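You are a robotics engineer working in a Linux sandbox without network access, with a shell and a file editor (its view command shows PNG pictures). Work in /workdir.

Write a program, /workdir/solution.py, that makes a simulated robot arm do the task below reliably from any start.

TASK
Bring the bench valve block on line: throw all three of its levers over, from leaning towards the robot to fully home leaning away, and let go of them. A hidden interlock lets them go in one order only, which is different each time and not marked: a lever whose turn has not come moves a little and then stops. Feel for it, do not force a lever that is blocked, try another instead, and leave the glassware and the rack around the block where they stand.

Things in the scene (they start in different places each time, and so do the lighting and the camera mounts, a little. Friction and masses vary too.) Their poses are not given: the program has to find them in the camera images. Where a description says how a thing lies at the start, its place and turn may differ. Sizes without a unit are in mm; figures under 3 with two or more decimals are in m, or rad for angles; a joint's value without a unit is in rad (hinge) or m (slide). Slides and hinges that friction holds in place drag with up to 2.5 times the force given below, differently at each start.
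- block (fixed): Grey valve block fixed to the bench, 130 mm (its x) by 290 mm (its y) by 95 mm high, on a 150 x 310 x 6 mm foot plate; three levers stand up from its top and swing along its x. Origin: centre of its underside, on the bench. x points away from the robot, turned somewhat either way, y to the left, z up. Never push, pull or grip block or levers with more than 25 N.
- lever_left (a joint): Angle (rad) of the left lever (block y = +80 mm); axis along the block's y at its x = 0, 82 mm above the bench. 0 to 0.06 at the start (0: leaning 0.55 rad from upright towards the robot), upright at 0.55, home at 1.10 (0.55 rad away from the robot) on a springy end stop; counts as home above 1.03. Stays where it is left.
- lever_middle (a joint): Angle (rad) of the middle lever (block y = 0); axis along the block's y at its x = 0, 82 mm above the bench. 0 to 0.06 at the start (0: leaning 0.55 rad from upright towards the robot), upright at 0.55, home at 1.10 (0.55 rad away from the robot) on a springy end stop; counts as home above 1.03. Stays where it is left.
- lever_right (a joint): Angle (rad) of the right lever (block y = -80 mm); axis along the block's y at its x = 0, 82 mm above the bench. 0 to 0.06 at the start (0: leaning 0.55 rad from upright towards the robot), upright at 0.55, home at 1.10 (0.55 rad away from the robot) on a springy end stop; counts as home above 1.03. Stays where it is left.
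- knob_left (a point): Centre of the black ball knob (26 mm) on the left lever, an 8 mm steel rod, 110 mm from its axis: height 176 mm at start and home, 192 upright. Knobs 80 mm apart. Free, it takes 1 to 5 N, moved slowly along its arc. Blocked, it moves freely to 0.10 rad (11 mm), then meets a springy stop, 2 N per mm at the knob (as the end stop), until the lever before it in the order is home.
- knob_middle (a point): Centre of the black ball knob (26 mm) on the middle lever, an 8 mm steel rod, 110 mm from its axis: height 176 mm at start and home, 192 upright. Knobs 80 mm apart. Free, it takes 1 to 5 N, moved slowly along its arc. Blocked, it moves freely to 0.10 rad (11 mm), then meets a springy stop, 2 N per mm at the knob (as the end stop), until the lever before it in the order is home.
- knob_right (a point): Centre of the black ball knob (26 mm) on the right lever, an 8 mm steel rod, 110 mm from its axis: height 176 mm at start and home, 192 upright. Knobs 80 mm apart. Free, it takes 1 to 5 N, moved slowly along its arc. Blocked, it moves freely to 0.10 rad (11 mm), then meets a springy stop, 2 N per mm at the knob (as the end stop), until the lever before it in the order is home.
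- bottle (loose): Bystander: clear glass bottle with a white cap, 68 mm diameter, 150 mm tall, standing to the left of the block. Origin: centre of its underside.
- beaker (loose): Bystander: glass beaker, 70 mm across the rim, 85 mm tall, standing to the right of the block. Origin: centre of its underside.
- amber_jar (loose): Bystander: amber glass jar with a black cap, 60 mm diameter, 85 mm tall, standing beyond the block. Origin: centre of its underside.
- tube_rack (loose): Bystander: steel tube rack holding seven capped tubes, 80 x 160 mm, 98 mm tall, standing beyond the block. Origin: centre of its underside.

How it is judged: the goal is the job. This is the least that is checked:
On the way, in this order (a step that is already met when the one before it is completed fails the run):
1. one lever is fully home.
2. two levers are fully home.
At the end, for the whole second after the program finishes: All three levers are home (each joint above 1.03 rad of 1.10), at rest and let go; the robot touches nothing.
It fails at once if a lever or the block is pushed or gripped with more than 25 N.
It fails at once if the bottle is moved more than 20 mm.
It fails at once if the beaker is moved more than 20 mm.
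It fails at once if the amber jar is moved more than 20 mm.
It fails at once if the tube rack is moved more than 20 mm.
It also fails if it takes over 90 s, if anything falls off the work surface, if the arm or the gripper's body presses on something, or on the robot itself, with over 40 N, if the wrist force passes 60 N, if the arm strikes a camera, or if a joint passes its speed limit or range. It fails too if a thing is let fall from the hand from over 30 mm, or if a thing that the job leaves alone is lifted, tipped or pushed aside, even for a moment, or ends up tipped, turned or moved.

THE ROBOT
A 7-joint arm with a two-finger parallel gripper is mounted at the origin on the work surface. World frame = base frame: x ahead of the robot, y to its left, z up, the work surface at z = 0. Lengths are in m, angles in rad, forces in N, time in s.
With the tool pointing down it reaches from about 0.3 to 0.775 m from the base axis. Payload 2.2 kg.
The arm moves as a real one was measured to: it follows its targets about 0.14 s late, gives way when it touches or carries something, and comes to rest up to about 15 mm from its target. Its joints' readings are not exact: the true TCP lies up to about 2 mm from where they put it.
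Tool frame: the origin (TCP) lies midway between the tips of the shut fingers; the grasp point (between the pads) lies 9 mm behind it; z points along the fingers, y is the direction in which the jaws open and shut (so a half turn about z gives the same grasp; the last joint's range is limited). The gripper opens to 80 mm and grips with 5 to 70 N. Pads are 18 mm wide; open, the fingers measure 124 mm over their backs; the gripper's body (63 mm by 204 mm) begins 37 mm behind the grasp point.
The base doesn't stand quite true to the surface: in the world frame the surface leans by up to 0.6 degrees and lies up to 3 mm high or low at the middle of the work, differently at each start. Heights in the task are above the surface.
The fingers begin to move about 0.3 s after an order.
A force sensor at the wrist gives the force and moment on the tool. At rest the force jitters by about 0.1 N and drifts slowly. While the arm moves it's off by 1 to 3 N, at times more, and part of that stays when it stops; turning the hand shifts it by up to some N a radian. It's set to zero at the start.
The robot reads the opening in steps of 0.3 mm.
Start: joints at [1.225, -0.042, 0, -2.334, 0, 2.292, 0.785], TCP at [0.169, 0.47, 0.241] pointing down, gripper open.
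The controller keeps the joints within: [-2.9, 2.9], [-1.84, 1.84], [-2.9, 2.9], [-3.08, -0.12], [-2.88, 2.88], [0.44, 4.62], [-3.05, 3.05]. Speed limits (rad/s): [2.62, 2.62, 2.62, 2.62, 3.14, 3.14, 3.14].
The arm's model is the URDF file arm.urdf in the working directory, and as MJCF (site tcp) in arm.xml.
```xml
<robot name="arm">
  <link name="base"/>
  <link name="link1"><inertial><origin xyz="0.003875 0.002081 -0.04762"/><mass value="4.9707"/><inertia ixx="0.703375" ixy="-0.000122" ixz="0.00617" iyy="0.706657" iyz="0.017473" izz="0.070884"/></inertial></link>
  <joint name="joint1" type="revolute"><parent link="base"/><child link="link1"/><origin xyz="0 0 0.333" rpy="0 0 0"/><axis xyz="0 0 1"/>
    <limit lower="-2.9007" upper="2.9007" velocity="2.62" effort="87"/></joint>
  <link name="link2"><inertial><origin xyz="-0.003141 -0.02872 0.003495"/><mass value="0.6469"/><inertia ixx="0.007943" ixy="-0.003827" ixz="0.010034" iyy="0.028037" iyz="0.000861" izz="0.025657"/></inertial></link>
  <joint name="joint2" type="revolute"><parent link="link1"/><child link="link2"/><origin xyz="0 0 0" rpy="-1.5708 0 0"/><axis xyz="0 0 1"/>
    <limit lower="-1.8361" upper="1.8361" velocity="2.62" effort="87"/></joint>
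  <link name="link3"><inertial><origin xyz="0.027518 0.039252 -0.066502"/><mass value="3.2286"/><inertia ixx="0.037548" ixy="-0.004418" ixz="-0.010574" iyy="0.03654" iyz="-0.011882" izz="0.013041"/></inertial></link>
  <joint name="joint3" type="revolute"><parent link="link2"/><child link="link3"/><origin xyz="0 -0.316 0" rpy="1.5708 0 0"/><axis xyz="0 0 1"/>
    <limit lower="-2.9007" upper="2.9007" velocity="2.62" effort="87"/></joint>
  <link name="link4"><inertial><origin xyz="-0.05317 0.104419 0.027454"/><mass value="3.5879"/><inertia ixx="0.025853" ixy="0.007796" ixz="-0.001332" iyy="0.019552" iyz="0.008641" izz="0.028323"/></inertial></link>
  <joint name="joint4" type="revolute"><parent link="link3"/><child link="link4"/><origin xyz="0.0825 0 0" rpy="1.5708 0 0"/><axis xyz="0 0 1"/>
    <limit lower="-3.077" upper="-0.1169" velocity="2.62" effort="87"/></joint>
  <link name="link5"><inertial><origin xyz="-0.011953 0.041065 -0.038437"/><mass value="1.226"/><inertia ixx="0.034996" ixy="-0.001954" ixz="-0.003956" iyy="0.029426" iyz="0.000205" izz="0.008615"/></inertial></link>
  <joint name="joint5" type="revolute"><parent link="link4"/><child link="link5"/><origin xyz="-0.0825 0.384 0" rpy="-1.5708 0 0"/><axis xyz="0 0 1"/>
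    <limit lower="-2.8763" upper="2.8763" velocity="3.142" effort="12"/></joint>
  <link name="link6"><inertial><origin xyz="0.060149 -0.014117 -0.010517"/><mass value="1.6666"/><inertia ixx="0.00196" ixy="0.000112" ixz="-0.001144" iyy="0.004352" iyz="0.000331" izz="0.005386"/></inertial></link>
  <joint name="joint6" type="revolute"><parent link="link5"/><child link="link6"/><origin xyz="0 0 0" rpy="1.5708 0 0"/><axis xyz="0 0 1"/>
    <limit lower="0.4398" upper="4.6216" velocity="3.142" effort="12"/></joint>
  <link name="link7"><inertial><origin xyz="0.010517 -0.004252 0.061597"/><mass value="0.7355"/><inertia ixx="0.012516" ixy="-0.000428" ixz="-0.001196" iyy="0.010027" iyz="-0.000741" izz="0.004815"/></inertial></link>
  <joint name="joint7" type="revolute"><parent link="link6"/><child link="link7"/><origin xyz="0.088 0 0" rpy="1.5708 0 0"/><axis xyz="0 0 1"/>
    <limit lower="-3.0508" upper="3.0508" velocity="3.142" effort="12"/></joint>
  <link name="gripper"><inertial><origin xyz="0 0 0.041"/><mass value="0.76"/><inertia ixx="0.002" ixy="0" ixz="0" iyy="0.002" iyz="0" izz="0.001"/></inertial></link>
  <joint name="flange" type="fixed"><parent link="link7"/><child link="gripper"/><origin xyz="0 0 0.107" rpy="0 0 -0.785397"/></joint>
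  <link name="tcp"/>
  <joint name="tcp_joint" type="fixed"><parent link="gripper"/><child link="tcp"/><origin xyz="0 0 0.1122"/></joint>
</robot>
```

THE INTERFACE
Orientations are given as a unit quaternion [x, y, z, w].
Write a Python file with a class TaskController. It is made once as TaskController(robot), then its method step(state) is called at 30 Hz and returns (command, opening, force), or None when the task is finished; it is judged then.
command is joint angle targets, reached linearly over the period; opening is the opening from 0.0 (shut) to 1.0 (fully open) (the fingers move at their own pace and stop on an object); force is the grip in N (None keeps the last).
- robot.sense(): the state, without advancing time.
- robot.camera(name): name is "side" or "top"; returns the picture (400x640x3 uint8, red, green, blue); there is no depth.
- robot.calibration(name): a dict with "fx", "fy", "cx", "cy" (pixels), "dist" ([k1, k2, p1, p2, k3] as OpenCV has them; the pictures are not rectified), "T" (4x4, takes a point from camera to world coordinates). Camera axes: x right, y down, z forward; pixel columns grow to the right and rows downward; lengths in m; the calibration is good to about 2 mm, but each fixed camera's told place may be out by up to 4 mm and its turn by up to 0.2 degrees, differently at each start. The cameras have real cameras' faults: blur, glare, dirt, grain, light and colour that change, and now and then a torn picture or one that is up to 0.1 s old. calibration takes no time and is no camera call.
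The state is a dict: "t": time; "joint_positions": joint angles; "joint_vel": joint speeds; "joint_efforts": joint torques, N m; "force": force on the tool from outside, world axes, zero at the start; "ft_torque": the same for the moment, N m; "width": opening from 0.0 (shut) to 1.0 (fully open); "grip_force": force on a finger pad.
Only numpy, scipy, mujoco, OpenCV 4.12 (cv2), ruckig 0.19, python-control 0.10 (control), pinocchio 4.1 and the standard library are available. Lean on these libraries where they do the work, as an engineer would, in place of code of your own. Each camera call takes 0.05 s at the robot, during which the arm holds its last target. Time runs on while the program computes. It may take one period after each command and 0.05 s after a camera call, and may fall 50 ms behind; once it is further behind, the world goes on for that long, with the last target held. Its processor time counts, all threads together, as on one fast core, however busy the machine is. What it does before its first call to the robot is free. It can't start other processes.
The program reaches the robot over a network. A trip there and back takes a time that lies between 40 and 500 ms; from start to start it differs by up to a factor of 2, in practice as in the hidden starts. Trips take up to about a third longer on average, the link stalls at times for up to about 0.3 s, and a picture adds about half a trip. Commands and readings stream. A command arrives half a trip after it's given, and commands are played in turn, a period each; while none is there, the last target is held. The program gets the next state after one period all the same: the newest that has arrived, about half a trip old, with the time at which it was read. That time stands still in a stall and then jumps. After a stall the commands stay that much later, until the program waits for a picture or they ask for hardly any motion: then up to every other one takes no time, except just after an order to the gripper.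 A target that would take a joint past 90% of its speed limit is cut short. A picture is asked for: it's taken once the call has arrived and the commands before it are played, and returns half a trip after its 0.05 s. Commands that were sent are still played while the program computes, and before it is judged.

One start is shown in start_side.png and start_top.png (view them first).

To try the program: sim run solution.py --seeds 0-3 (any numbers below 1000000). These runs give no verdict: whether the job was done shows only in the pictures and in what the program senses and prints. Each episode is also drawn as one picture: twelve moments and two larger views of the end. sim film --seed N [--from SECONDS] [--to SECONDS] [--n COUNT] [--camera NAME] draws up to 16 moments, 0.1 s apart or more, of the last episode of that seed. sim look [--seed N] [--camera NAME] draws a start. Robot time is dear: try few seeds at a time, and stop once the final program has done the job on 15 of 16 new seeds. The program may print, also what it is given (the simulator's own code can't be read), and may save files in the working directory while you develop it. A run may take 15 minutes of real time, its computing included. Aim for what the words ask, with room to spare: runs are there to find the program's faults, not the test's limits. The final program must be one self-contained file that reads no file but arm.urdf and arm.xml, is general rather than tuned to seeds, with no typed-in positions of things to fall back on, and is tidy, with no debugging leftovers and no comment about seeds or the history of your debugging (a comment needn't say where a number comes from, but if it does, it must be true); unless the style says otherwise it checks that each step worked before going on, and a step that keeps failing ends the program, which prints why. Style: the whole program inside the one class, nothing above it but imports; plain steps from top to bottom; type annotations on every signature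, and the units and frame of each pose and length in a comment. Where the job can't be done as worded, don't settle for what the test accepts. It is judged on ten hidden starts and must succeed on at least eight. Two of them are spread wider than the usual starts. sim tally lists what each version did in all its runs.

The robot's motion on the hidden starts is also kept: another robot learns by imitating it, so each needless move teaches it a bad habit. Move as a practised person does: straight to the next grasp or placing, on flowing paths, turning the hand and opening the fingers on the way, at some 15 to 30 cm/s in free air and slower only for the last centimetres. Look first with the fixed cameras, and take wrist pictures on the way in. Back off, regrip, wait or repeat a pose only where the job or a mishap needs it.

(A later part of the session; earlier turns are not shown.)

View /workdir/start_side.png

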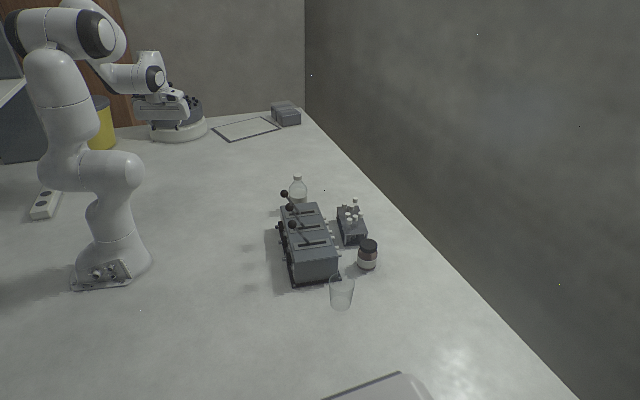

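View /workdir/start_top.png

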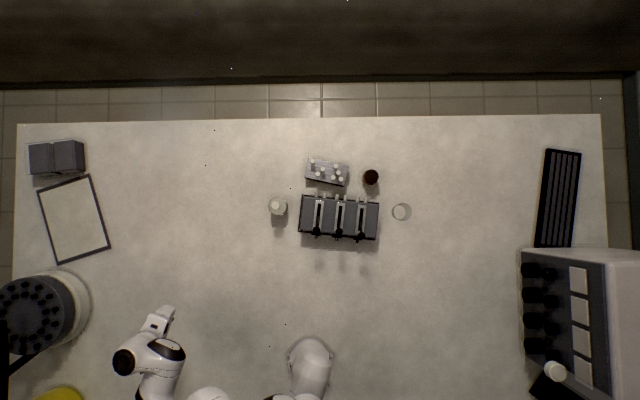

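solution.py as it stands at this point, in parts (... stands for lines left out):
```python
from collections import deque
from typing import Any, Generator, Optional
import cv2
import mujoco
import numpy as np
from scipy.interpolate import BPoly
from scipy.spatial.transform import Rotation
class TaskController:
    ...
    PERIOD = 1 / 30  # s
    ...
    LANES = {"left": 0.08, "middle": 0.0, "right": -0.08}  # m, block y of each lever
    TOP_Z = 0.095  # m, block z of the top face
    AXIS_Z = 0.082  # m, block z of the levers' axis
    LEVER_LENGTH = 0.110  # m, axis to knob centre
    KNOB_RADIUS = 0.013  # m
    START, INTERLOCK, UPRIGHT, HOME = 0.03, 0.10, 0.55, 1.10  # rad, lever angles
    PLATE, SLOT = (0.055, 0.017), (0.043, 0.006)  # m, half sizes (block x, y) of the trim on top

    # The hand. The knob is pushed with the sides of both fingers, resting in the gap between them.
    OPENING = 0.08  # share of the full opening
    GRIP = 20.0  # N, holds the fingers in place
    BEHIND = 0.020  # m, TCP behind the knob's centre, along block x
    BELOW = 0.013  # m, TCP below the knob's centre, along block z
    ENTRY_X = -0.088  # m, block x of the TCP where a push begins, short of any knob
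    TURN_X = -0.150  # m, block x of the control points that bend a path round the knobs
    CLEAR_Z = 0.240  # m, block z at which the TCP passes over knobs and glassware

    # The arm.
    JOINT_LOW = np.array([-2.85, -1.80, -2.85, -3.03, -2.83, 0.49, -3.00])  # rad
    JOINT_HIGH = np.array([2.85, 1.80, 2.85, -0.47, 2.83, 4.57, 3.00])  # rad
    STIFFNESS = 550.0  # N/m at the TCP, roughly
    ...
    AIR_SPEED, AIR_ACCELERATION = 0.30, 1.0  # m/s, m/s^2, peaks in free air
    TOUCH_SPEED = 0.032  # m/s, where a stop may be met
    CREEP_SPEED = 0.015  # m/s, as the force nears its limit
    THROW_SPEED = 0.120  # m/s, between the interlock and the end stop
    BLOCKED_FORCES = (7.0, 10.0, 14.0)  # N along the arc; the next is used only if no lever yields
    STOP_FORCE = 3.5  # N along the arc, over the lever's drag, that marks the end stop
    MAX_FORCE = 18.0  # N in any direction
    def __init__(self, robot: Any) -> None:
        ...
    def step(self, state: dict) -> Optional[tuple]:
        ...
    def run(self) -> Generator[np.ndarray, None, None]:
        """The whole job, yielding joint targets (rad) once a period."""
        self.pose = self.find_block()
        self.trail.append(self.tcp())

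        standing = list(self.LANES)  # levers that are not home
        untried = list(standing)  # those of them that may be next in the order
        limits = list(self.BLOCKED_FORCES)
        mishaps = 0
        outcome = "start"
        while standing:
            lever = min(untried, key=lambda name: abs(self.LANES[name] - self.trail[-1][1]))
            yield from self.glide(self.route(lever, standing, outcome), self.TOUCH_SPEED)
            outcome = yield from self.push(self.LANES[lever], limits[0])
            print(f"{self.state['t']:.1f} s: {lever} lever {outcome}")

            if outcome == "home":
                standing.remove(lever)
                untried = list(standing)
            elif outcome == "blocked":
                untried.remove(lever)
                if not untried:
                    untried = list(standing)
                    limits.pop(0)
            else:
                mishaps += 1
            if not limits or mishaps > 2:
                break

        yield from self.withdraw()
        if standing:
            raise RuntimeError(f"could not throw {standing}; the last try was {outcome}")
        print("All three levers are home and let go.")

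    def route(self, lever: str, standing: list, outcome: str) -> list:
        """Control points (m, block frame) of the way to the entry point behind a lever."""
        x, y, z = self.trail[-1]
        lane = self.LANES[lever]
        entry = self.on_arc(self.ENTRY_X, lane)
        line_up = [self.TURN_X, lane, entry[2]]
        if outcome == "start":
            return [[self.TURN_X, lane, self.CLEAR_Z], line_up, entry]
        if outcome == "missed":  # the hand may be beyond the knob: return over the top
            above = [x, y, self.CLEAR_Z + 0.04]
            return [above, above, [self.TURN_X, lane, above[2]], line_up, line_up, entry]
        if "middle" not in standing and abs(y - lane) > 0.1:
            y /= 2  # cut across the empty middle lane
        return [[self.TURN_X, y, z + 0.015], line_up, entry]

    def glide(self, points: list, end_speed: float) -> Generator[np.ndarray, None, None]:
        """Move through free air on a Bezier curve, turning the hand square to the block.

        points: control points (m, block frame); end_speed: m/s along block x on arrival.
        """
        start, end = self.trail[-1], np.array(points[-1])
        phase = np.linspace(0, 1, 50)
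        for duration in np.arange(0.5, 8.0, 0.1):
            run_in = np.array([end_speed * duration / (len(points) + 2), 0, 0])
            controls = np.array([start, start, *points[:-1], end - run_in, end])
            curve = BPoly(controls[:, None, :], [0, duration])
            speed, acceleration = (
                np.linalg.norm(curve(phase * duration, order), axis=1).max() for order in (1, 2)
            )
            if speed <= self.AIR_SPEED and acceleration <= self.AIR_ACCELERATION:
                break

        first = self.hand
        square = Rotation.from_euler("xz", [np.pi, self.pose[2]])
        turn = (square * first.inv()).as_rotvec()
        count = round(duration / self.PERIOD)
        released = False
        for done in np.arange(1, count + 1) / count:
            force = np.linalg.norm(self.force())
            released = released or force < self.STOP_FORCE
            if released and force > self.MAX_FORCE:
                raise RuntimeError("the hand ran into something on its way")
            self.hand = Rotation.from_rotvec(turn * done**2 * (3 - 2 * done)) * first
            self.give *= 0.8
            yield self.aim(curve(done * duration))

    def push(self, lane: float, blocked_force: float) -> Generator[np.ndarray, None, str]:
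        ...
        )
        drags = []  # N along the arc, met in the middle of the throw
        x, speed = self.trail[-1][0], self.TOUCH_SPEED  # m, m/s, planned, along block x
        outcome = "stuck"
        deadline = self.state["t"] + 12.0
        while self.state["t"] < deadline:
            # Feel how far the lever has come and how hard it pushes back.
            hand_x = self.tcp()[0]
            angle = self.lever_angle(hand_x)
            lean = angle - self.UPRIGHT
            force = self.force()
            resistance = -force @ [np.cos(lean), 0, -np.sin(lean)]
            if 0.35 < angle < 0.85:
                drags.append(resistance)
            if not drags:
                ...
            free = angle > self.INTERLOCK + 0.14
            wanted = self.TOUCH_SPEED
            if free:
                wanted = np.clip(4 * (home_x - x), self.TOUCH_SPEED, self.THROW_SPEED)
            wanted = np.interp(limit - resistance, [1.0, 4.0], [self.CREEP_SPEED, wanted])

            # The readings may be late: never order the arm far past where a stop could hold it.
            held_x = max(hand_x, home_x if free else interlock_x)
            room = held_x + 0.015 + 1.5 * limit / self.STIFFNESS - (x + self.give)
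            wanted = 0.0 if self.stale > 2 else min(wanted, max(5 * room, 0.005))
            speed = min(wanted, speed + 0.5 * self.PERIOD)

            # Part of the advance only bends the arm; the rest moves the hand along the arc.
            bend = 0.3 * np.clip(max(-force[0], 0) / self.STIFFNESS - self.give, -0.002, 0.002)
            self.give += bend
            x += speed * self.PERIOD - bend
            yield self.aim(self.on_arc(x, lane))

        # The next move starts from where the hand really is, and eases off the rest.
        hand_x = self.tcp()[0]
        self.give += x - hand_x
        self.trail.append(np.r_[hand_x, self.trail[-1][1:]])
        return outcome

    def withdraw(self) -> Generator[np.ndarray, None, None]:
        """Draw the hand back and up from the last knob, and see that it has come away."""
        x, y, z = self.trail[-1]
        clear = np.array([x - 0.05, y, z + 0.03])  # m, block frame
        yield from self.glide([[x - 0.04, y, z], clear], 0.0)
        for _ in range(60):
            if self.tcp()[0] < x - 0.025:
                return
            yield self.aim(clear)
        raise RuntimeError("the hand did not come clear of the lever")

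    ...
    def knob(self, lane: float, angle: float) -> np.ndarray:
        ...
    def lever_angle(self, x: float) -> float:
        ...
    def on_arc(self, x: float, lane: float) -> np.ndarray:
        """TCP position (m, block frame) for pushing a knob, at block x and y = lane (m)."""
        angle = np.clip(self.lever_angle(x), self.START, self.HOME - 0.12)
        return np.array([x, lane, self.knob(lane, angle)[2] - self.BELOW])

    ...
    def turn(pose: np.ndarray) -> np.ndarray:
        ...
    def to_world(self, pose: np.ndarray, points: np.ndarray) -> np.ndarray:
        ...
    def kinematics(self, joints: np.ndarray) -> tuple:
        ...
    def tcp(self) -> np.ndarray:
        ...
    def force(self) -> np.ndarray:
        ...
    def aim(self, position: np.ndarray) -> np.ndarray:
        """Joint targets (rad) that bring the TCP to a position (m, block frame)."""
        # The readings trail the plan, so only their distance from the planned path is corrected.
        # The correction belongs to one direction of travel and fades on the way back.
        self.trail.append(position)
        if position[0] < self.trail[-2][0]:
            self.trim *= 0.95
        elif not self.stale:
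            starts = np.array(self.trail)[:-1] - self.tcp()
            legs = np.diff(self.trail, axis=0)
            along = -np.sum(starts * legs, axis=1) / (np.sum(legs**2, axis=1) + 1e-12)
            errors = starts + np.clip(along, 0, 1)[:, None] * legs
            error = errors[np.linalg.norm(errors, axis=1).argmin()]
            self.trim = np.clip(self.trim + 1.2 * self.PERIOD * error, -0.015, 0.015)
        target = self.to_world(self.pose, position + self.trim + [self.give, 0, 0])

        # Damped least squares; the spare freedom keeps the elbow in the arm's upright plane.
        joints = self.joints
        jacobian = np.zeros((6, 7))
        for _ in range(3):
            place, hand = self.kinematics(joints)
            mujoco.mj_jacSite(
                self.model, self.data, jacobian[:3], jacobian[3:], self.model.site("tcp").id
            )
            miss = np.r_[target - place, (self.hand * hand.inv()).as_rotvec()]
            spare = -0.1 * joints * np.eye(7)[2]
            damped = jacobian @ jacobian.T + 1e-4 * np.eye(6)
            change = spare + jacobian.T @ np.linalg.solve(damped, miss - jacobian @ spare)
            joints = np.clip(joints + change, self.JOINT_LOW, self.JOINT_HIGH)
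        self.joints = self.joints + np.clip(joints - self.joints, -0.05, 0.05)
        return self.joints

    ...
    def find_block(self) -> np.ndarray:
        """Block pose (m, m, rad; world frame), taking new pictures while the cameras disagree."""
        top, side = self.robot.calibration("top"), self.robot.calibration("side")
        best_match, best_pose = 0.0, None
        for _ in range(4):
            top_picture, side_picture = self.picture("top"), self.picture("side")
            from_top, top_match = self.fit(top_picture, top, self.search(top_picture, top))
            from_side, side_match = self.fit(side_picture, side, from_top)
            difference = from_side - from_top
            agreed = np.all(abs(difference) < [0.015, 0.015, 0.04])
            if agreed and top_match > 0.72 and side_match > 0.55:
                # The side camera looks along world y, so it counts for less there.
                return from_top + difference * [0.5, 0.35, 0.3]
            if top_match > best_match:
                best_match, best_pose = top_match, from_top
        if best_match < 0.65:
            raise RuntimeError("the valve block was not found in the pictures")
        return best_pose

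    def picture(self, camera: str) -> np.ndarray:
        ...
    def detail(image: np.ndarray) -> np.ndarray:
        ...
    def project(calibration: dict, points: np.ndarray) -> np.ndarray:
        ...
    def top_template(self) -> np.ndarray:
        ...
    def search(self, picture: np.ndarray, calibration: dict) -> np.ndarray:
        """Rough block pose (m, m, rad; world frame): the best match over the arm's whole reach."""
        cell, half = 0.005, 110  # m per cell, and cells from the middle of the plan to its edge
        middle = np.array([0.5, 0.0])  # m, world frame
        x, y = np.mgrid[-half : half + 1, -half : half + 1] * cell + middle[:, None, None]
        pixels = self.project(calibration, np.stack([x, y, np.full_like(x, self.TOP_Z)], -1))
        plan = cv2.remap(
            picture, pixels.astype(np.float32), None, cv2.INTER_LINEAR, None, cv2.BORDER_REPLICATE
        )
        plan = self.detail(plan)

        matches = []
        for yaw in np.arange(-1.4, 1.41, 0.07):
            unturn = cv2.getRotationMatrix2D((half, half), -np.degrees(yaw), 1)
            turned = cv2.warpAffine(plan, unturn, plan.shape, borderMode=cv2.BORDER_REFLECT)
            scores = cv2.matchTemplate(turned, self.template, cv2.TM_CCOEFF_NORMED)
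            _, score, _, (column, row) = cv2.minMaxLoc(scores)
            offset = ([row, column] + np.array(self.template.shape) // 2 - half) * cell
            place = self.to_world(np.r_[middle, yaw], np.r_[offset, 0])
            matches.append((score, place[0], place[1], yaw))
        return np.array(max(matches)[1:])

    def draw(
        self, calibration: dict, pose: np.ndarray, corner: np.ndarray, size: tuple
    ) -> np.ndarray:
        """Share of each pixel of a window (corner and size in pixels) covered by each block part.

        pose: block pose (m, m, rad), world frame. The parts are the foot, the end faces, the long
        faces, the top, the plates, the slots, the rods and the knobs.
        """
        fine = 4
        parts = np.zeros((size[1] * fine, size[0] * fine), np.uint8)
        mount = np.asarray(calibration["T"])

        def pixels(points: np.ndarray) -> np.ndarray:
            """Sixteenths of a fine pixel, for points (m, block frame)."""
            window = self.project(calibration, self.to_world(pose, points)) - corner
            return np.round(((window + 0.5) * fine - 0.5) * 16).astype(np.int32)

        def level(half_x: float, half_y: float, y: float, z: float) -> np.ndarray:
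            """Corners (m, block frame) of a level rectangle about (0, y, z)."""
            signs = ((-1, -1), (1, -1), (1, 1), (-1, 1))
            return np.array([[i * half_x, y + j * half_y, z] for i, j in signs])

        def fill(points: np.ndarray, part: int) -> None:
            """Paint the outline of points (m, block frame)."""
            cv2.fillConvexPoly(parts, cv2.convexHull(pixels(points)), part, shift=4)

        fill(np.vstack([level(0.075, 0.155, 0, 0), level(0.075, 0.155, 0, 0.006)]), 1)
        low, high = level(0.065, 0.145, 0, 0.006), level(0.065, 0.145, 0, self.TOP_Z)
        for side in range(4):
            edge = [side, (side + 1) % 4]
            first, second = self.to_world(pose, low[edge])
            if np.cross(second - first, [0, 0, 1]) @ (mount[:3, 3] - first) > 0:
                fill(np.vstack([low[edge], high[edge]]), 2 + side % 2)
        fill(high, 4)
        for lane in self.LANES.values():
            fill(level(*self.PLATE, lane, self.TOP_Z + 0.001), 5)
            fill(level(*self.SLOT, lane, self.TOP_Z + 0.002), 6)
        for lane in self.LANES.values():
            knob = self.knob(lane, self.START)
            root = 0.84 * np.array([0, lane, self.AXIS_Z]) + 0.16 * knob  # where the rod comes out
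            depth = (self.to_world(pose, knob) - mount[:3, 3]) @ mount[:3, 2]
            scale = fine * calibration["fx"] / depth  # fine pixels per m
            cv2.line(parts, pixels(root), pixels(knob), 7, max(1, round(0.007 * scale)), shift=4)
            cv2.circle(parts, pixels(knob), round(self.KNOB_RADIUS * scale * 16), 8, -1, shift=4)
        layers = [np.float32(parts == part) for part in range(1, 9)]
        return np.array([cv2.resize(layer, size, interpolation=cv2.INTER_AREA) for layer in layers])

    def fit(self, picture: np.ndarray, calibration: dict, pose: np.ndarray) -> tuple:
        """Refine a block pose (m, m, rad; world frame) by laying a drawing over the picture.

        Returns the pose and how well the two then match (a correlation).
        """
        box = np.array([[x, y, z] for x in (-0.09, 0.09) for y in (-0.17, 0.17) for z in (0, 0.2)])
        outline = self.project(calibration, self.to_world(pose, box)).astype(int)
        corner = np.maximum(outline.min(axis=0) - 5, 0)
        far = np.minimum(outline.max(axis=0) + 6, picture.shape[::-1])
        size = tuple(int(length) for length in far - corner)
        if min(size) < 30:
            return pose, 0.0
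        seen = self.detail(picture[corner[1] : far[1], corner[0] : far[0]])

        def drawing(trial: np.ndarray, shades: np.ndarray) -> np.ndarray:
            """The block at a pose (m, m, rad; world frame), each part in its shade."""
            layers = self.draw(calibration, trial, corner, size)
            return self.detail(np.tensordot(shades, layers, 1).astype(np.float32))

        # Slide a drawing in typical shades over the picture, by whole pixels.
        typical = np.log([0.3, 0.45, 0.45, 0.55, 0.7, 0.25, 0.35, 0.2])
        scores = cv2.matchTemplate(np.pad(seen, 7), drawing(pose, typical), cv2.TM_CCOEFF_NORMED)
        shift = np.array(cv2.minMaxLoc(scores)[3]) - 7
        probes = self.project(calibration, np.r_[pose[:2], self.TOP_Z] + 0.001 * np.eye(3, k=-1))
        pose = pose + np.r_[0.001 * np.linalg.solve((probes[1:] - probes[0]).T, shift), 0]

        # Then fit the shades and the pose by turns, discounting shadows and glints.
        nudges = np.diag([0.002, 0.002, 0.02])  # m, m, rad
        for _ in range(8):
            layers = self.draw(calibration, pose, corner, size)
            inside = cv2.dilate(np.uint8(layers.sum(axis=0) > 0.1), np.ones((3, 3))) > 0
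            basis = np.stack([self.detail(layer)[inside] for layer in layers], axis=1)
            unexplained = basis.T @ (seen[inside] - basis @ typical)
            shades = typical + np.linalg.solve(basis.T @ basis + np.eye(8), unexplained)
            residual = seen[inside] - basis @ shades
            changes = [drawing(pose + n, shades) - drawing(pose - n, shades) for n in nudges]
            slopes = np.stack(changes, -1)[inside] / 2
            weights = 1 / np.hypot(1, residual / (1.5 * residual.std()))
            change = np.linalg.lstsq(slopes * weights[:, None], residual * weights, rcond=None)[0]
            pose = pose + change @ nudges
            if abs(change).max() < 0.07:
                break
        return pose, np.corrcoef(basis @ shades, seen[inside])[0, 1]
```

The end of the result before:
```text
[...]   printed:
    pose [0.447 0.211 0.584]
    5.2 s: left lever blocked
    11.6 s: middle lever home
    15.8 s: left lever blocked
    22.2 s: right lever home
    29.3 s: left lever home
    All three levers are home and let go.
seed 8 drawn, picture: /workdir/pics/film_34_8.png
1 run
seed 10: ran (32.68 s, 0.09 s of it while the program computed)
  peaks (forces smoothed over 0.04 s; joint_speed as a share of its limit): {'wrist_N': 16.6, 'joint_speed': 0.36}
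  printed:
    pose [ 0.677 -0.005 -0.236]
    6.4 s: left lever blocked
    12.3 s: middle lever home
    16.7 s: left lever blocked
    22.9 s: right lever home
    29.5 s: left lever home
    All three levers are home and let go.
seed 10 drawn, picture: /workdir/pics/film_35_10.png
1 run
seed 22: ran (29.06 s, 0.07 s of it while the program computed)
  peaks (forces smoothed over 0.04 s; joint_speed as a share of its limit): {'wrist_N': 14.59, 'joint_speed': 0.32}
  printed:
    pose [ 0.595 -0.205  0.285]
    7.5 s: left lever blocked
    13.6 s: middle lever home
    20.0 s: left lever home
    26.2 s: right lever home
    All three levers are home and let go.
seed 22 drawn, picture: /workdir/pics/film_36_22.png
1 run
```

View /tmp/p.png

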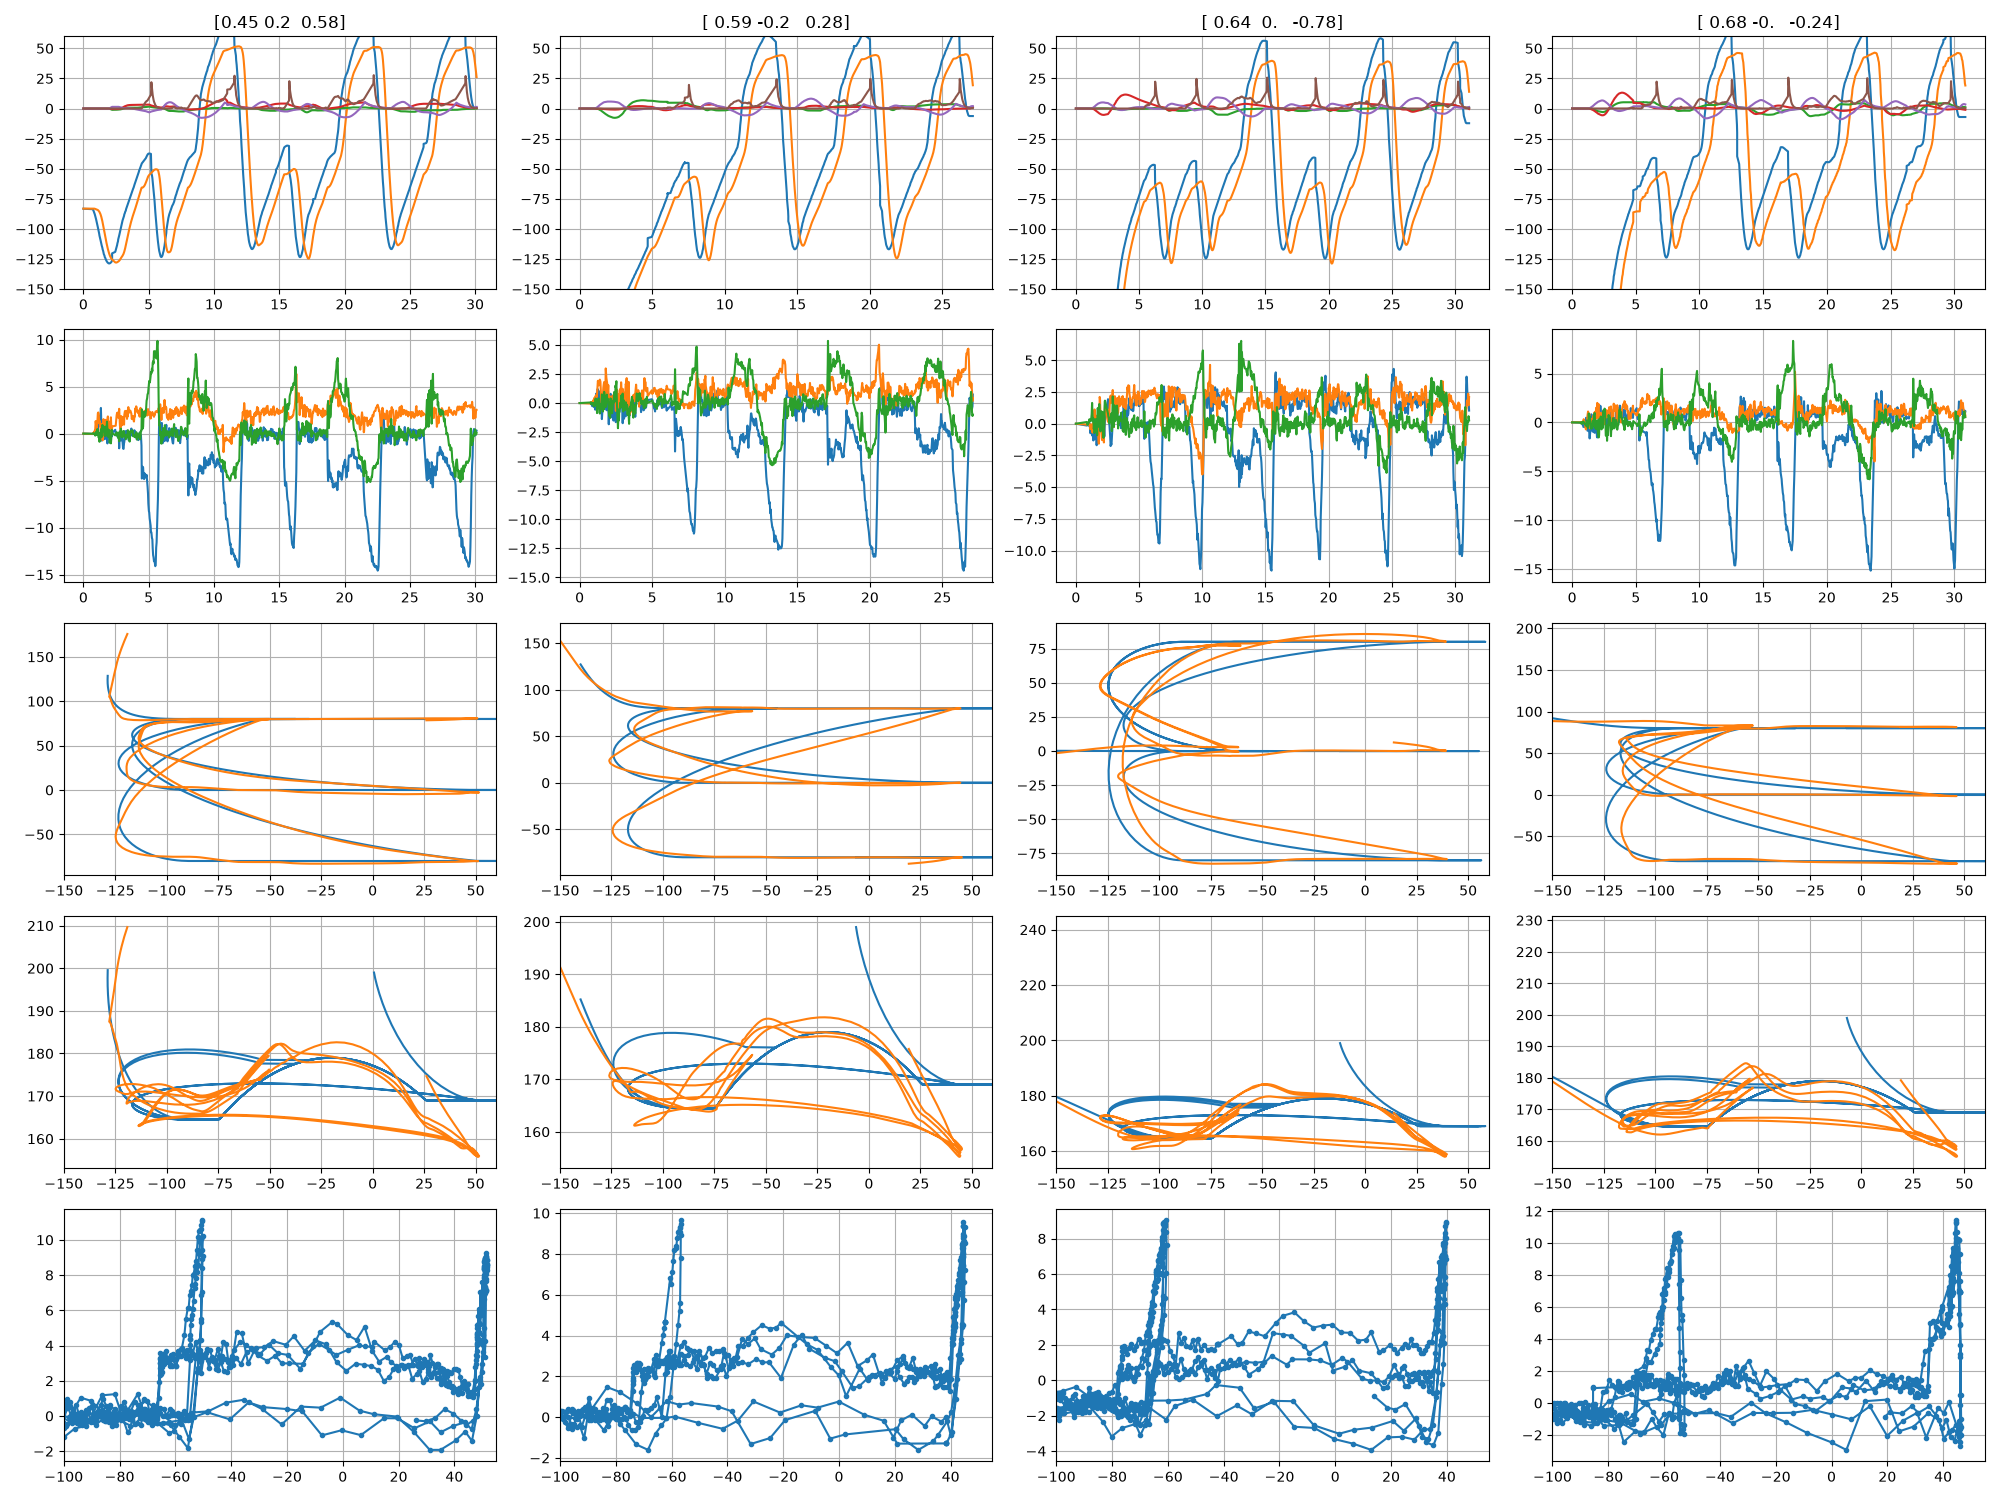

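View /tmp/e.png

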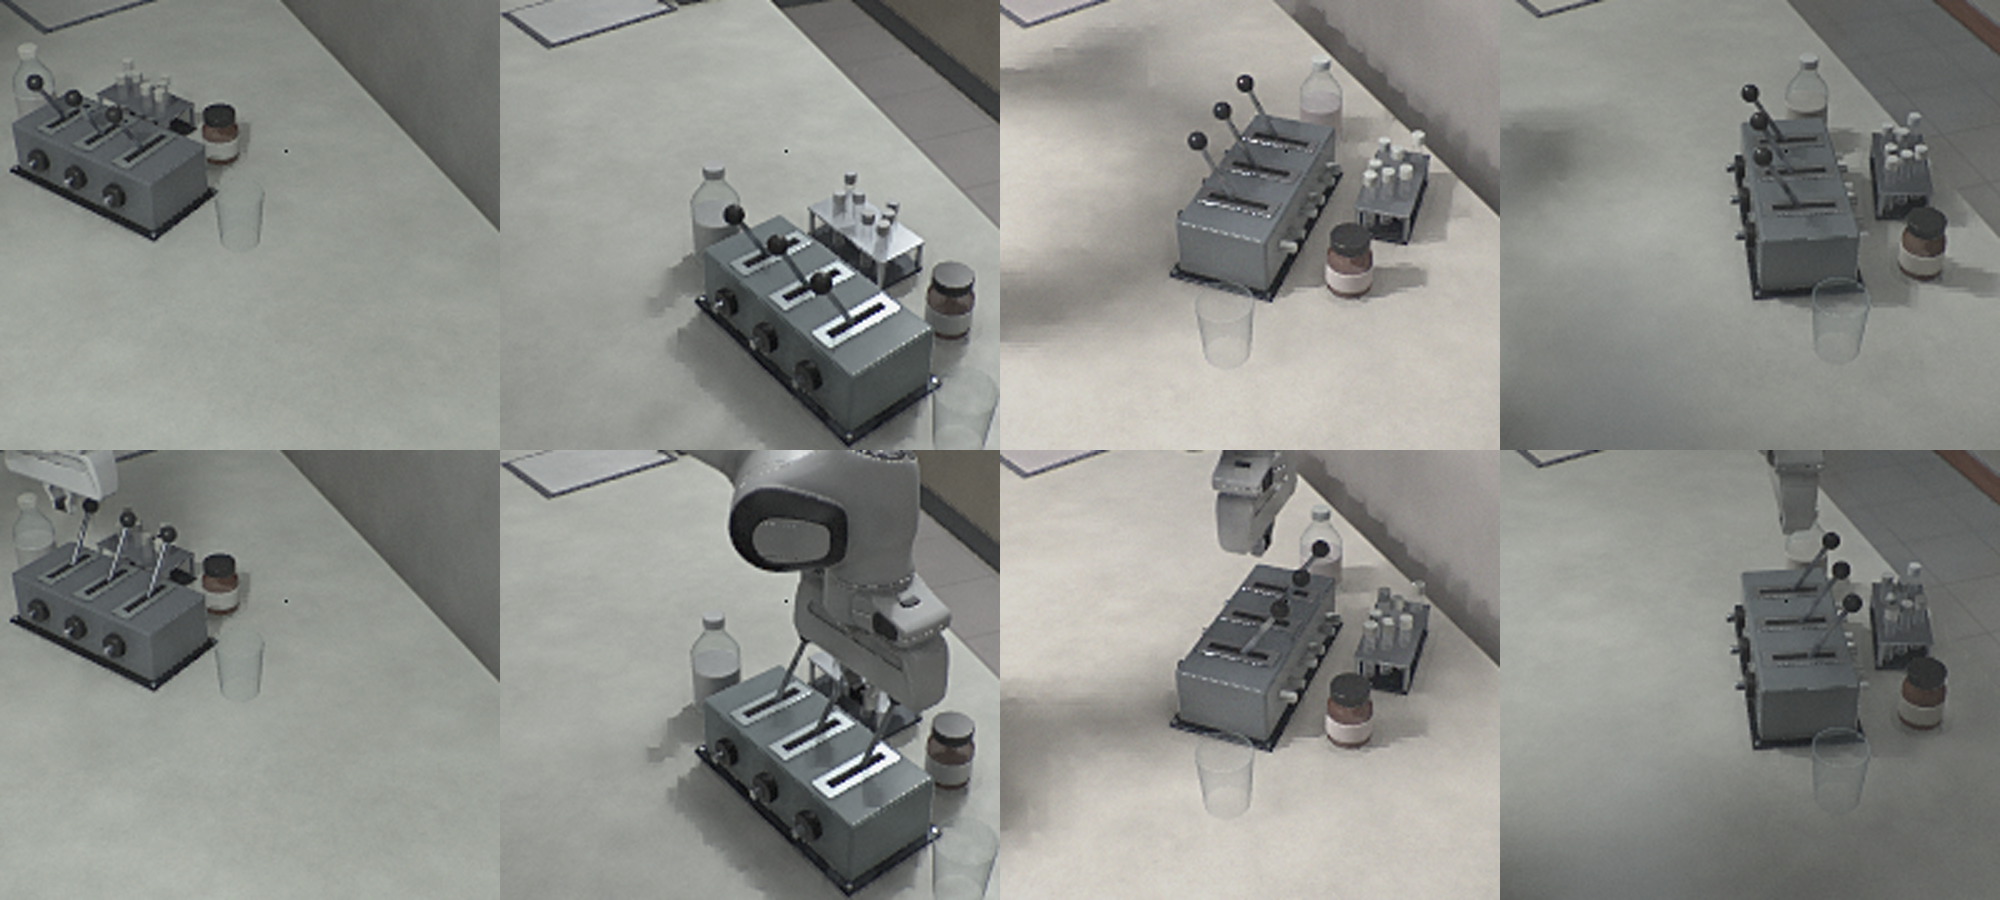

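```bash
cd /workdir; python - <<'E'
s=open('solution.py').read()
def rep(a,b):
    global s
    assert s.count(a)==1,a
    s=s.replace(a,b)
rep("self.START, self.HOME - 0.12)","self.START, self.HOME)")
rep("BEHIND = 0.020","BEHIND = 0.018")
rep("lever = min(untried, key=lambda name: abs(self.LANES[name] - self.trail[-1][1]))","lever = self.choose(untried)")
rep('''    def route(''','''    def choose(self, untried: list) -> str:
        """The nearest lever to try; a search of all three starts at one end of the row."""
        options = [untried[0], untried[-1]]
        distances = [abs(self.LANES[name] - self.trail[-1][1]) for name in options]  # m, block y
        return options[np.argmin(distances)]

    def route(''')
rep("above = [x, y, self.CLEAR_Z + 0.04]","above = [x, y, self.CLEAR_Z + 0.04]  # m, block frame")
rep("        return [[self.TURN_X, y, z + 0.015], line_up, entry]","        back = [self.TURN_X, y, z + 0.015]  # m, block frame\n        return [back, line_up, entry]")
rep("        x, y, z = self.trail[-1]\n        lane","        x, y, z = self.trail[-1]  # m, block frame\n        lane")
rep("        x, y, z = self.trail[-1]\n        clear","        x, y, z = self.trail[-1]  # m, block frame\n        clear")
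rep("start, end = self.trail[-1], np.array(points[-1])","start, end = self.trail[-1], np.array(points[-1])  # m, block frame")
rep("        phase = np.linspace(0, 1, 50)\n","\n        # Take the shortest time that keeps within the speed and the acceleration.\n        phase = np.linspace(0, 1, 50)\n")
rep("        released = False\n","        released = False  # whether the last knob has been left behind\n")
rep("            hand_x = self.tcp()[0]\n            angle","            hand_x = self.tcp()[0]  # m, block frame\n            angle")
rep("held_x = max(hand_x, home_x if free else interlock_x)","held_x = max(hand_x, home_x if free else interlock_x)  # m, block frame")
rep("(x + self.give)\n","(x + self.give)  # m\n")
rep("        hand_x = self.tcp()[0]\n        self.give","        hand_x = self.tcp()[0]  # m, block frame\n        self.give")
rep("error = errors[np.linalg.norm(errors, axis=1).argmin()]","error = errors[np.linalg.norm(errors, axis=1).argmin()]  # m, block frame")
rep("        target = self.to_world(self.pose, position + self.trim + [self.give, 0, 0])","        target = self.to_world(self.pose, position + self.trim + [self.give, 0, 0])  # m, world")
rep("[0.015, 0.015, 0.04])","[0.015, 0.015, 0.04])  # m, m, rad, world frame")
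rep("        box = np.array(","        # Cut out the picture of a box (m, block frame) round the block and its levers.\n        box = np.array(")
rep("        fill(np.vstack([level(0.075","        # Paint from the bench upwards; all lengths in m, block frame.\n        fill(np.vstack([level(0.075")
rep("place = self.to_world(np.r_[middle, yaw], np.r_[offset, 0])","place = self.to_world(np.r_[middle, yaw], np.r_[offset, 0])  # m, world frame")
open('solution.py','w').write(s)
E
awk 'length>100' solution.py; sed -n 1,320p solution.py; sim run solution.py --seeds 100-107
```

```text
from collections import deque
from typing import Any, Generator, Optional

import cv2
import mujoco
import numpy as np
from scipy.interpolate import BPoly
from scipy.spatial.transform import Rotation


class TaskController:
    """Throws the three interlocked levers of the valve block, finding their order by feel.

    1. Find the block in the two fixed cameras.
    2. Come in behind a knob, fingers nearly shut, and push it gently along its arc.
    3. If it meets a stop early it is blocked: ease off and try the next one.
       If not, carry it over until its end stop is felt.
    4. When all three are home, draw the hand clear.

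    Units are m, rad, s and N. The world frame is the robot's base frame. The block frame has its
    origin in the middle of the block's underside, x the way the levers are thrown, y left, z up.
    A block pose is (x [m], y [m], yaw [rad]) in the world frame.
    """

    PERIOD = 1 / 30  # s

    # The valve block.
    LANES = {"left": 0.08, "middle": 0.0, "right": -0.08}  # m, block y of each lever
    TOP_Z = 0.095  # m, block z of the top face
    AXIS_Z = 0.082  # m, block z of the levers' axis
    LEVER_LENGTH = 0.110  # m, axis to knob centre
    KNOB_RADIUS = 0.013  # m
    START, INTERLOCK, UPRIGHT, HOME = 0.03, 0.10, 0.55, 1.10  # rad, lever angles
    PLATE, SLOT = (0.055, 0.017), (0.043, 0.006)  # m, half sizes (block x, y) of the trim on top

    # The hand. The knob is pushed with the sides of both fingers, resting in the gap between them.
    OPENING = 0.08  # share of the full opening
    GRIP = 20.0  # N, holds the fingers in place
    BEHIND = 0.018  # m, TCP behind the knob's centre, along block x
    BELOW = 0.013  # m, TCP below the knob's centre, along block z
    ENTRY_X = -0.088  # m, block x of the TCP where a push begins, short of any knob
    TURN_X = -0.150  # m, block x of the control points that bend a path round the knobs
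    CLEAR_Z = 0.240  # m, block z at which the TCP passes over knobs and glassware

    # The arm.
    JOINT_LOW = np.array([-2.85, -1.80, -2.85, -3.03, -2.83, 0.49, -3.00])  # rad
    JOINT_HIGH = np.array([2.85, 1.80, 2.85, -0.47, 2.83, 4.57, 3.00])  # rad
    STIFFNESS = 550.0  # N/m at the TCP, roughly

    # Speeds and forces.
    AIR_SPEED, AIR_ACCELERATION = 0.30, 1.0  # m/s, m/s^2, peaks in free air
    TOUCH_SPEED = 0.032  # m/s, where a stop may be met
    CREEP_SPEED = 0.015  # m/s, as the force nears its limit
    THROW_SPEED = 0.120  # m/s, between the interlock and the end stop
    BLOCKED_FORCES = (7.0, 10.0, 14.0)  # N along the arc; the next is used only if no lever yields
    STOP_FORCE = 3.5  # N along the arc, over the lever's drag, that marks the end stop
    MAX_FORCE = 18.0  # N in any direction

    def __init__(self, robot: Any) -> None:
        self.robot = robot
        self.model = mujoco.MjModel.from_xml_path("arm.xml")
        self.data = mujoco.MjData(self.model)
        self.template = self.top_template()

        self.state = robot.sense()
        self.stale = 0  # periods since the last new reading
        self.pose = np.zeros(3)  # block pose (m, m, rad), world frame; set by find_block
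        self.joints = np.array(self.state["joint_positions"])  # rad, planned joint angles
        self.hand = self.kinematics(self.joints)[1]  # planned tool orientation, world frame
        self.trail: deque = deque(maxlen=30)  # m, block frame, latest planned TCP positions
        self.trim = np.zeros(3)  # m, block frame, correction for the arm's sag
        self.give = 0.0  # m, block x, allowance for the arm yielding to a lever
        self.forces: deque = deque(maxlen=12)  # N, world frame, latest readings
        self.zero = np.zeros(3)  # N, world frame, the reading in free air
        self.steps = self.run()

    def step(self, state: dict) -> Optional[tuple]:
        """Return (joint targets [rad], opening, grip [N]), or None when finished."""
        self.stale = self.stale + 1 if state["t"] <= self.state["t"] else 0
        self.state = state
        self.forces.append(state["force"])
        try:
            return next(self.steps), self.OPENING, self.GRIP
        except StopIteration:
            return None
        except RuntimeError as problem:
            print(f"Stopped: {problem}")
            return None

    # ------------------------------------------------------------------ the job

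    def run(self) -> Generator[np.ndarray, None, None]:
        """The whole job, yielding joint targets (rad) once a period."""
        self.pose = self.find_block()
        self.trail.append(self.tcp())

        standing = list(self.LANES)  # levers that are not home
        untried = list(standing)  # those of them that may be next in the order
        limits = list(self.BLOCKED_FORCES)
        mishaps = 0
        outcome = "start"
        while standing:
            lever = self.choose(untried)
            yield from self.glide(self.route(lever, standing, outcome), self.TOUCH_SPEED)
            outcome = yield from self.push(self.LANES[lever], limits[0])
            print(f"{self.state['t']:.1f} s: {lever} lever {outcome}")

            if outcome == "home":
                standing.remove(lever)
                untried = list(standing)
            elif outcome == "blocked":
                untried.remove(lever)
                if not untried:
                    untried = list(standing)
                    limits.pop(0)
            else:
                mishaps += 1
            if not limits or mishaps > 2:
                break

        yield from self.withdraw()
        if standing:
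            raise RuntimeError(f"could not throw {standing}; the last try was {outcome}")
        print("All three levers are home and let go.")

    def choose(self, untried: list) -> str:
        """The nearest lever to try; a search of all three starts at one end of the row."""
        options = [untried[0], untried[-1]]
        distances = [abs(self.LANES[name] - self.trail[-1][1]) for name in options]  # m, block y
        return options[np.argmin(distances)]

    def route(self, lever: str, standing: list, outcome: str) -> list:
        """Control points (m, block frame) of the way to the entry point behind a lever."""
        x, y, z = self.trail[-1]  # m, block frame
        lane = self.LANES[lever]
        entry = self.on_arc(self.ENTRY_X, lane)
        line_up = [self.TURN_X, lane, entry[2]]
        if outcome == "start":
            return [[self.TURN_X, lane, self.CLEAR_Z], line_up, entry]
        if outcome == "missed":  # the hand may be beyond the knob: return over the top
            above = [x, y, self.CLEAR_Z + 0.04]  # m, block frame
            return [above, above, [self.TURN_X, lane, above[2]], line_up, line_up, entry]
        if "middle" not in standing and abs(y - lane) > 0.1:
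            y /= 2  # cut across the empty middle lane
        back = [self.TURN_X, y, z + 0.015]  # m, block frame
        return [back, line_up, entry]

    def glide(self, points: list, end_speed: float) -> Generator[np.ndarray, None, None]:
        """Move through free air on a Bezier curve, turning the hand square to the block.

        points: control points (m, block frame); end_speed: m/s along block x on arrival.
        """
        start, end = self.trail[-1], np.array(points[-1])  # m, block frame

        # Take the shortest time that keeps within the speed and the acceleration.
        phase = np.linspace(0, 1, 50)
        for duration in np.arange(0.5, 8.0, 0.1):
            run_in = np.array([end_speed * duration / (len(points) + 2), 0, 0])
            controls = np.array([start, start, *points[:-1], end - run_in, end])
            curve = BPoly(controls[:, None, :], [0, duration])
            speed, acceleration = (
                np.linalg.norm(curve(phase * duration, order), axis=1).max() for order in (1, 2)
            )
            if speed <= self.AIR_SPEED and acceleration <= self.AIR_ACCELERATION:
                break

        first = self.hand
        square = Rotation.from_euler("xz", [np.pi, self.pose[2]])
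        turn = (square * first.inv()).as_rotvec()
        count = round(duration / self.PERIOD)
        released = False  # whether the last knob has been left behind
        for done in np.arange(1, count + 1) / count:
            force = np.linalg.norm(self.force())
            released = released or force < self.STOP_FORCE
            if released and force > self.MAX_FORCE:
                raise RuntimeError("the hand ran into something on its way")
            self.hand = Rotation.from_rotvec(turn * done**2 * (3 - 2 * done)) * first
            self.give *= 0.8
            yield self.aim(curve(done * duration))

    def push(self, lane: float, blocked_force: float) -> Generator[np.ndarray, None, str]:
        """Push the knob at block y = lane (m) along its arc until something stops it.

        blocked_force: N along the arc. Returns "home", "blocked", "stuck" or "missed".
        """
        if self.state["width"] > self.OPENING + 0.1:
            raise RuntimeError("the fingers did not close")
        self.zero = np.median(self.forces, axis=0)
        # Block x (m) of the TCP from which each stop may be met, allowing for the cameras' error.
        interlock_x, home_x = (
            self.knob(lane, angle)[0] - self.BEHIND - 0.008 for angle in (self.INTERLOCK, self.HOME)
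        )
        drags = []  # N along the arc, met in the middle of the throw
        x, speed = self.trail[-1][0], self.TOUCH_SPEED  # m, m/s, planned, along block x
        outcome = "stuck"
        deadline = self.state["t"] + 12.0
        while self.state["t"] < deadline:
            # Feel how far the lever has come and how hard it pushes back.
            hand_x = self.tcp()[0]  # m, block frame
            angle = self.lever_angle(hand_x)
            lean = angle - self.UPRIGHT
            force = self.force()
            resistance = -force @ [np.cos(lean), 0, -np.sin(lean)]
            if 0.35 < angle < 0.85:
                drags.append(resistance)
            if not drags:
                limit, meaning = blocked_force, "blocked"
            elif angle < self.HOME - 0.15:
                limit, meaning = blocked_force + self.STOP_FORCE, "stuck"
            else:
                limit, meaning = max(np.median(drags), 2.5) + self.STOP_FORCE, "home"

            if resistance > limit:
                outcome = meaning
                break
            if np.linalg.norm(force) > self.MAX_FORCE:
                outcome = "stuck" if drags else "blocked"
                break
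            if angle > self.HOME + 0.25:
                outcome = "missed"
                break

            # Go briskly only between the two stops, and creep as the force nears its limit.
            free = angle > self.INTERLOCK + 0.14
            wanted = self.TOUCH_SPEED
            if free:
                wanted = np.clip(4 * (home_x - x), self.TOUCH_SPEED, self.THROW_SPEED)
            wanted = np.interp(limit - resistance, [1.0, 4.0], [self.CREEP_SPEED, wanted])

            # The readings may be late: never order the arm far past where a stop could hold it.
            held_x = max(hand_x, home_x if free else interlock_x)  # m, block frame
            room = held_x + 0.015 + 1.5 * limit / self.STIFFNESS - (x + self.give)  # m
            wanted = 0.0 if self.stale > 2 else min(wanted, max(5 * room, 0.005))
            speed = min(wanted, speed + 0.5 * self.PERIOD)

            # Part of the advance only bends the arm; the rest moves the hand along the arc.
            bend = 0.3 * np.clip(max(-force[0], 0) / self.STIFFNESS - self.give, -0.002, 0.002)
            self.give += bend
            x += speed * self.PERIOD - bend
            yield self.aim(self.on_arc(x, lane))

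        # The next move starts from where the hand really is, and eases off the rest.
        hand_x = self.tcp()[0]  # m, block frame
        self.give += x - hand_x
        self.trail.append(np.r_[hand_x, self.trail[-1][1:]])
        return outcome

    def withdraw(self) -> Generator[np.ndarray, None, None]:
        """Draw the hand back and up from the last knob, and see that it has come away."""
        x, y, z = self.trail[-1]  # m, block frame
        clear = np.array([x - 0.05, y, z + 0.03])  # m, block frame
        yield from self.glide([[x - 0.04, y, z], clear], 0.0)
        for _ in range(60):
            if self.tcp()[0] < x - 0.025:
                return
            yield self.aim(clear)
        raise RuntimeError("the hand did not come clear of the lever")

    # ------------------------------------------------------------------ geometry

    def knob(self, lane: float, angle: float) -> np.ndarray:
        """Centre (m, block frame) of the knob at block y = lane (m) for a lever angle (rad)."""
        lean = angle - self.UPRIGHT
        return np.array([0, lane, self.AXIS_Z]) + self.LEVER_LENGTH * np.array(
            [np.sin(lean), 0, np.cos(lean)]
        )

    def lever_angle(self, x: float) -> float:
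        """Angle (rad) of a lever whose knob lies against the fingers, the TCP at block x (m)."""
        return self.UPRIGHT + np.arcsin(np.clip((x + self.BEHIND) / self.LEVER_LENGTH, -1, 1))

    def on_arc(self, x: float, lane: float) -> np.ndarray:
        """TCP position (m, block frame) for pushing a knob, at block x and y = lane (m)."""
        angle = np.clip(self.lever_angle(x), self.START, self.HOME)
        return np.array([x, lane, self.knob(lane, angle)[2] - self.BELOW])

    @staticmethod
    def turn(pose: np.ndarray) -> np.ndarray:
        """Matrix that turns block axes into world axes for a block pose (m, m, rad)."""
        cos, sin = np.cos(pose[2]), np.sin(pose[2])
        return np.array([[cos, -sin, 0], [sin, cos, 0], [0, 0, 1]])

    def to_world(self, pose: np.ndarray, points: np.ndarray) -> np.ndarray:
        """Points (m) from the block frame to the world frame, for a block pose (m, m, rad)."""
        return points @ self.turn(pose).T + [pose[0], pose[1], 0]

    # ------------------------------------------------------------------ the arm

    def kinematics(self, joints: np.ndarray) -> tuple:
        """TCP position (m) and tool orientation, both in the world frame, for joints (rad)."""
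        self.data.qpos[:] = joints
        mujoco.mj_kinematics(self.model, self.data)
        mujoco.mj_comPos(self.model, self.data)
        site = self.data.site("tcp")
        return site.xpos.copy(), Rotation.from_matrix(site.xmat.reshape(3, 3))

    def tcp(self) -> np.ndarray:
        """Measured TCP position (m, block frame)."""
        position = self.kinematics(self.state["joint_positions"])[0]
        return (position - [self.pose[0], self.pose[1], 0]) @ self.turn(self.pose)

    def force(self) -> np.ndarray:
        """Force on the tool (N, block frame), without the brief knock of a first touch."""
        return (np.median(list(self.forces)[-3:], axis=0) - self.zero) @ self.turn(self.pose)

    def aim(self, position: np.ndarray) -> np.ndarray:
        """Joint targets (rad) that bring the TCP to a position (m, block frame)."""
        # The readings trail the plan, so only their distance from the planned path is corrected.
        # The correction belongs to one direction of travel and fades on the way back.
        self.trail.append(position)
        if position[0] < self.trail[-2][0]:
            self.trim *= 0.95
        elif not self.stale:
            starts = np.array(self.trail)[:-1] - self.tcp()
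            legs = np.diff(self.trail, axis=0)
            along = -np.sum(starts * legs, axis=1) / (np.sum(legs**2, axis=1) + 1e-12)
            errors = starts + np.clip(along, 0, 1)[:, None] * legs
            error = errors[np.linalg.norm(errors, axis=1).argmin()]  # m, block frame
            self.trim = np.clip(self.trim + 1.2 * self.PERIOD * error, -0.015, 0.015)
        target = self.to_world(self.pose, position + self.trim + [self.give, 0, 0])  # m, world
seed 100: ran (23.99 s, 0.11 s of it while the program computed)
  peaks (forces smoothed over 0.04 s; joint_speed as a share of its limit): {'wrist_N': 11.81, 'joint_speed': 0.32}
  printed:
    4.8 s: left lever blocked
    10.0 s: middle lever home
    15.8 s: left lever home
    21.7 s: right lever home
    All three levers are home and let go.
seed 101: ran (28.78 s, 0.12 s of it while the program computed)
  peaks (forces smoothed over 0.04 s; joint_speed as a share of its limit): {'wrist_N': 14.75, 'joint_speed': 0.27}
  printed:
    5.5 s: left lever blocked
    8.7 s: middle lever blocked
    14.1 s: right lever home
    20.1 s: middle lever home
    26.2 s: left lever home
    All three levers are home and let go.
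seed 102: ran (28.03 s, 0.16 s of it while the program computed)
  peaks (forces smoothed over 0.04 s; joint_speed as a share of its limit): {'wrist_N': 11.13, 'joint_speed': 0.27}
  printed:
    5.8 s: left lever blocked
    10.9 s: middle lever home
    14.7 s: left lever blocked
    20.0 s: right lever home
    25.6 s: left lever home
    All three levers are home and let go.
seed 103: ran (21.37 s, 0.13 s of it while the program computed)
  peaks (forces smoothed over 0.04 s; joint_speed as a share of its limit): {'wrist_N': 11.27, 'joint_speed': 0.28}
  printed:
    7.1 s: left lever home
    12.9 s: middle lever home
    18.9 s: right lever home
    All three levers are home and let go.
seed 104: ran (27.92 s, 0.06 s of it while the program computed)
  peaks (forces smoothed over 0.04 s; joint_speed as a share of its limit): {'wrist_N': 11.65, 'joint_speed': 0.25}
  printed:
    4.7 s: left lever blocked
    10.0 s: middle lever home
    13.9 s: left lever blocked
    19.5 s: right lever home
    25.6 s: left lever home
    All three levers are home and let go.
seed 105: ran (30.65 s, 0.08 s of it while the program computed)
  peaks (forces smoothed over 0.04 s; joint_speed as a share of its limit): {'wrist_N': 15.6, 'joint_speed': 0.26}
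  printed:
    4.6 s: left lever blocked
    7.8 s: middle lever blocked
    13.2 s: right lever home
    17.1 s: middle lever blocked
    22.5 s: left lever home
    28.2 s: middle lever home
    All three levers are home and let go.
seed 106: ran (29.57 s, 0.07 s of it while the program computed)
  peaks (forces smoothed over 0.04 s; joint_speed as a share of its limit): {'wrist_N': 15.44, 'joint_speed': 0.32}
  printed:
    6.3 s: left lever blocked
    11.8 s: middle lever home
    15.8 s: left lever blocked
    21.2 s: right lever home
    27.1 s: left lever home
    All three levers are home and let go.
seed 107: ran (21.29 s, 0.12 s of it while the program computed)
  peaks (forces smoothed over 0.04 s; joint_speed as a share of its limit): {'wrist_N': 11.09, 'joint_speed': 0.27}
  printed:
    7.3 s: left lever home
    13.1 s: middle lever home
    19.0 s: right lever home
    All three levers are home and let go.
seed 100 drawn, picture: /workdir/pics/film_44_100.png
seed 101 drawn, picture: /workdir/pics/film_44_101.png
seed 102 drawn, picture: /workdir/pics/film_44_102.png
seed 103 drawn, picture: /workdir/pics/film_44_103.png
seed 104 drawn, picture: /workdir/pics/film_44_104.png
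seed 105 drawn, picture: /workdir/pics/film_44_105.png
seed 106 drawn, picture: /workdir/pics/film_44_106.png
seed 107 drawn, picture: /workdir/pics/film_44_107.png
8 run
```

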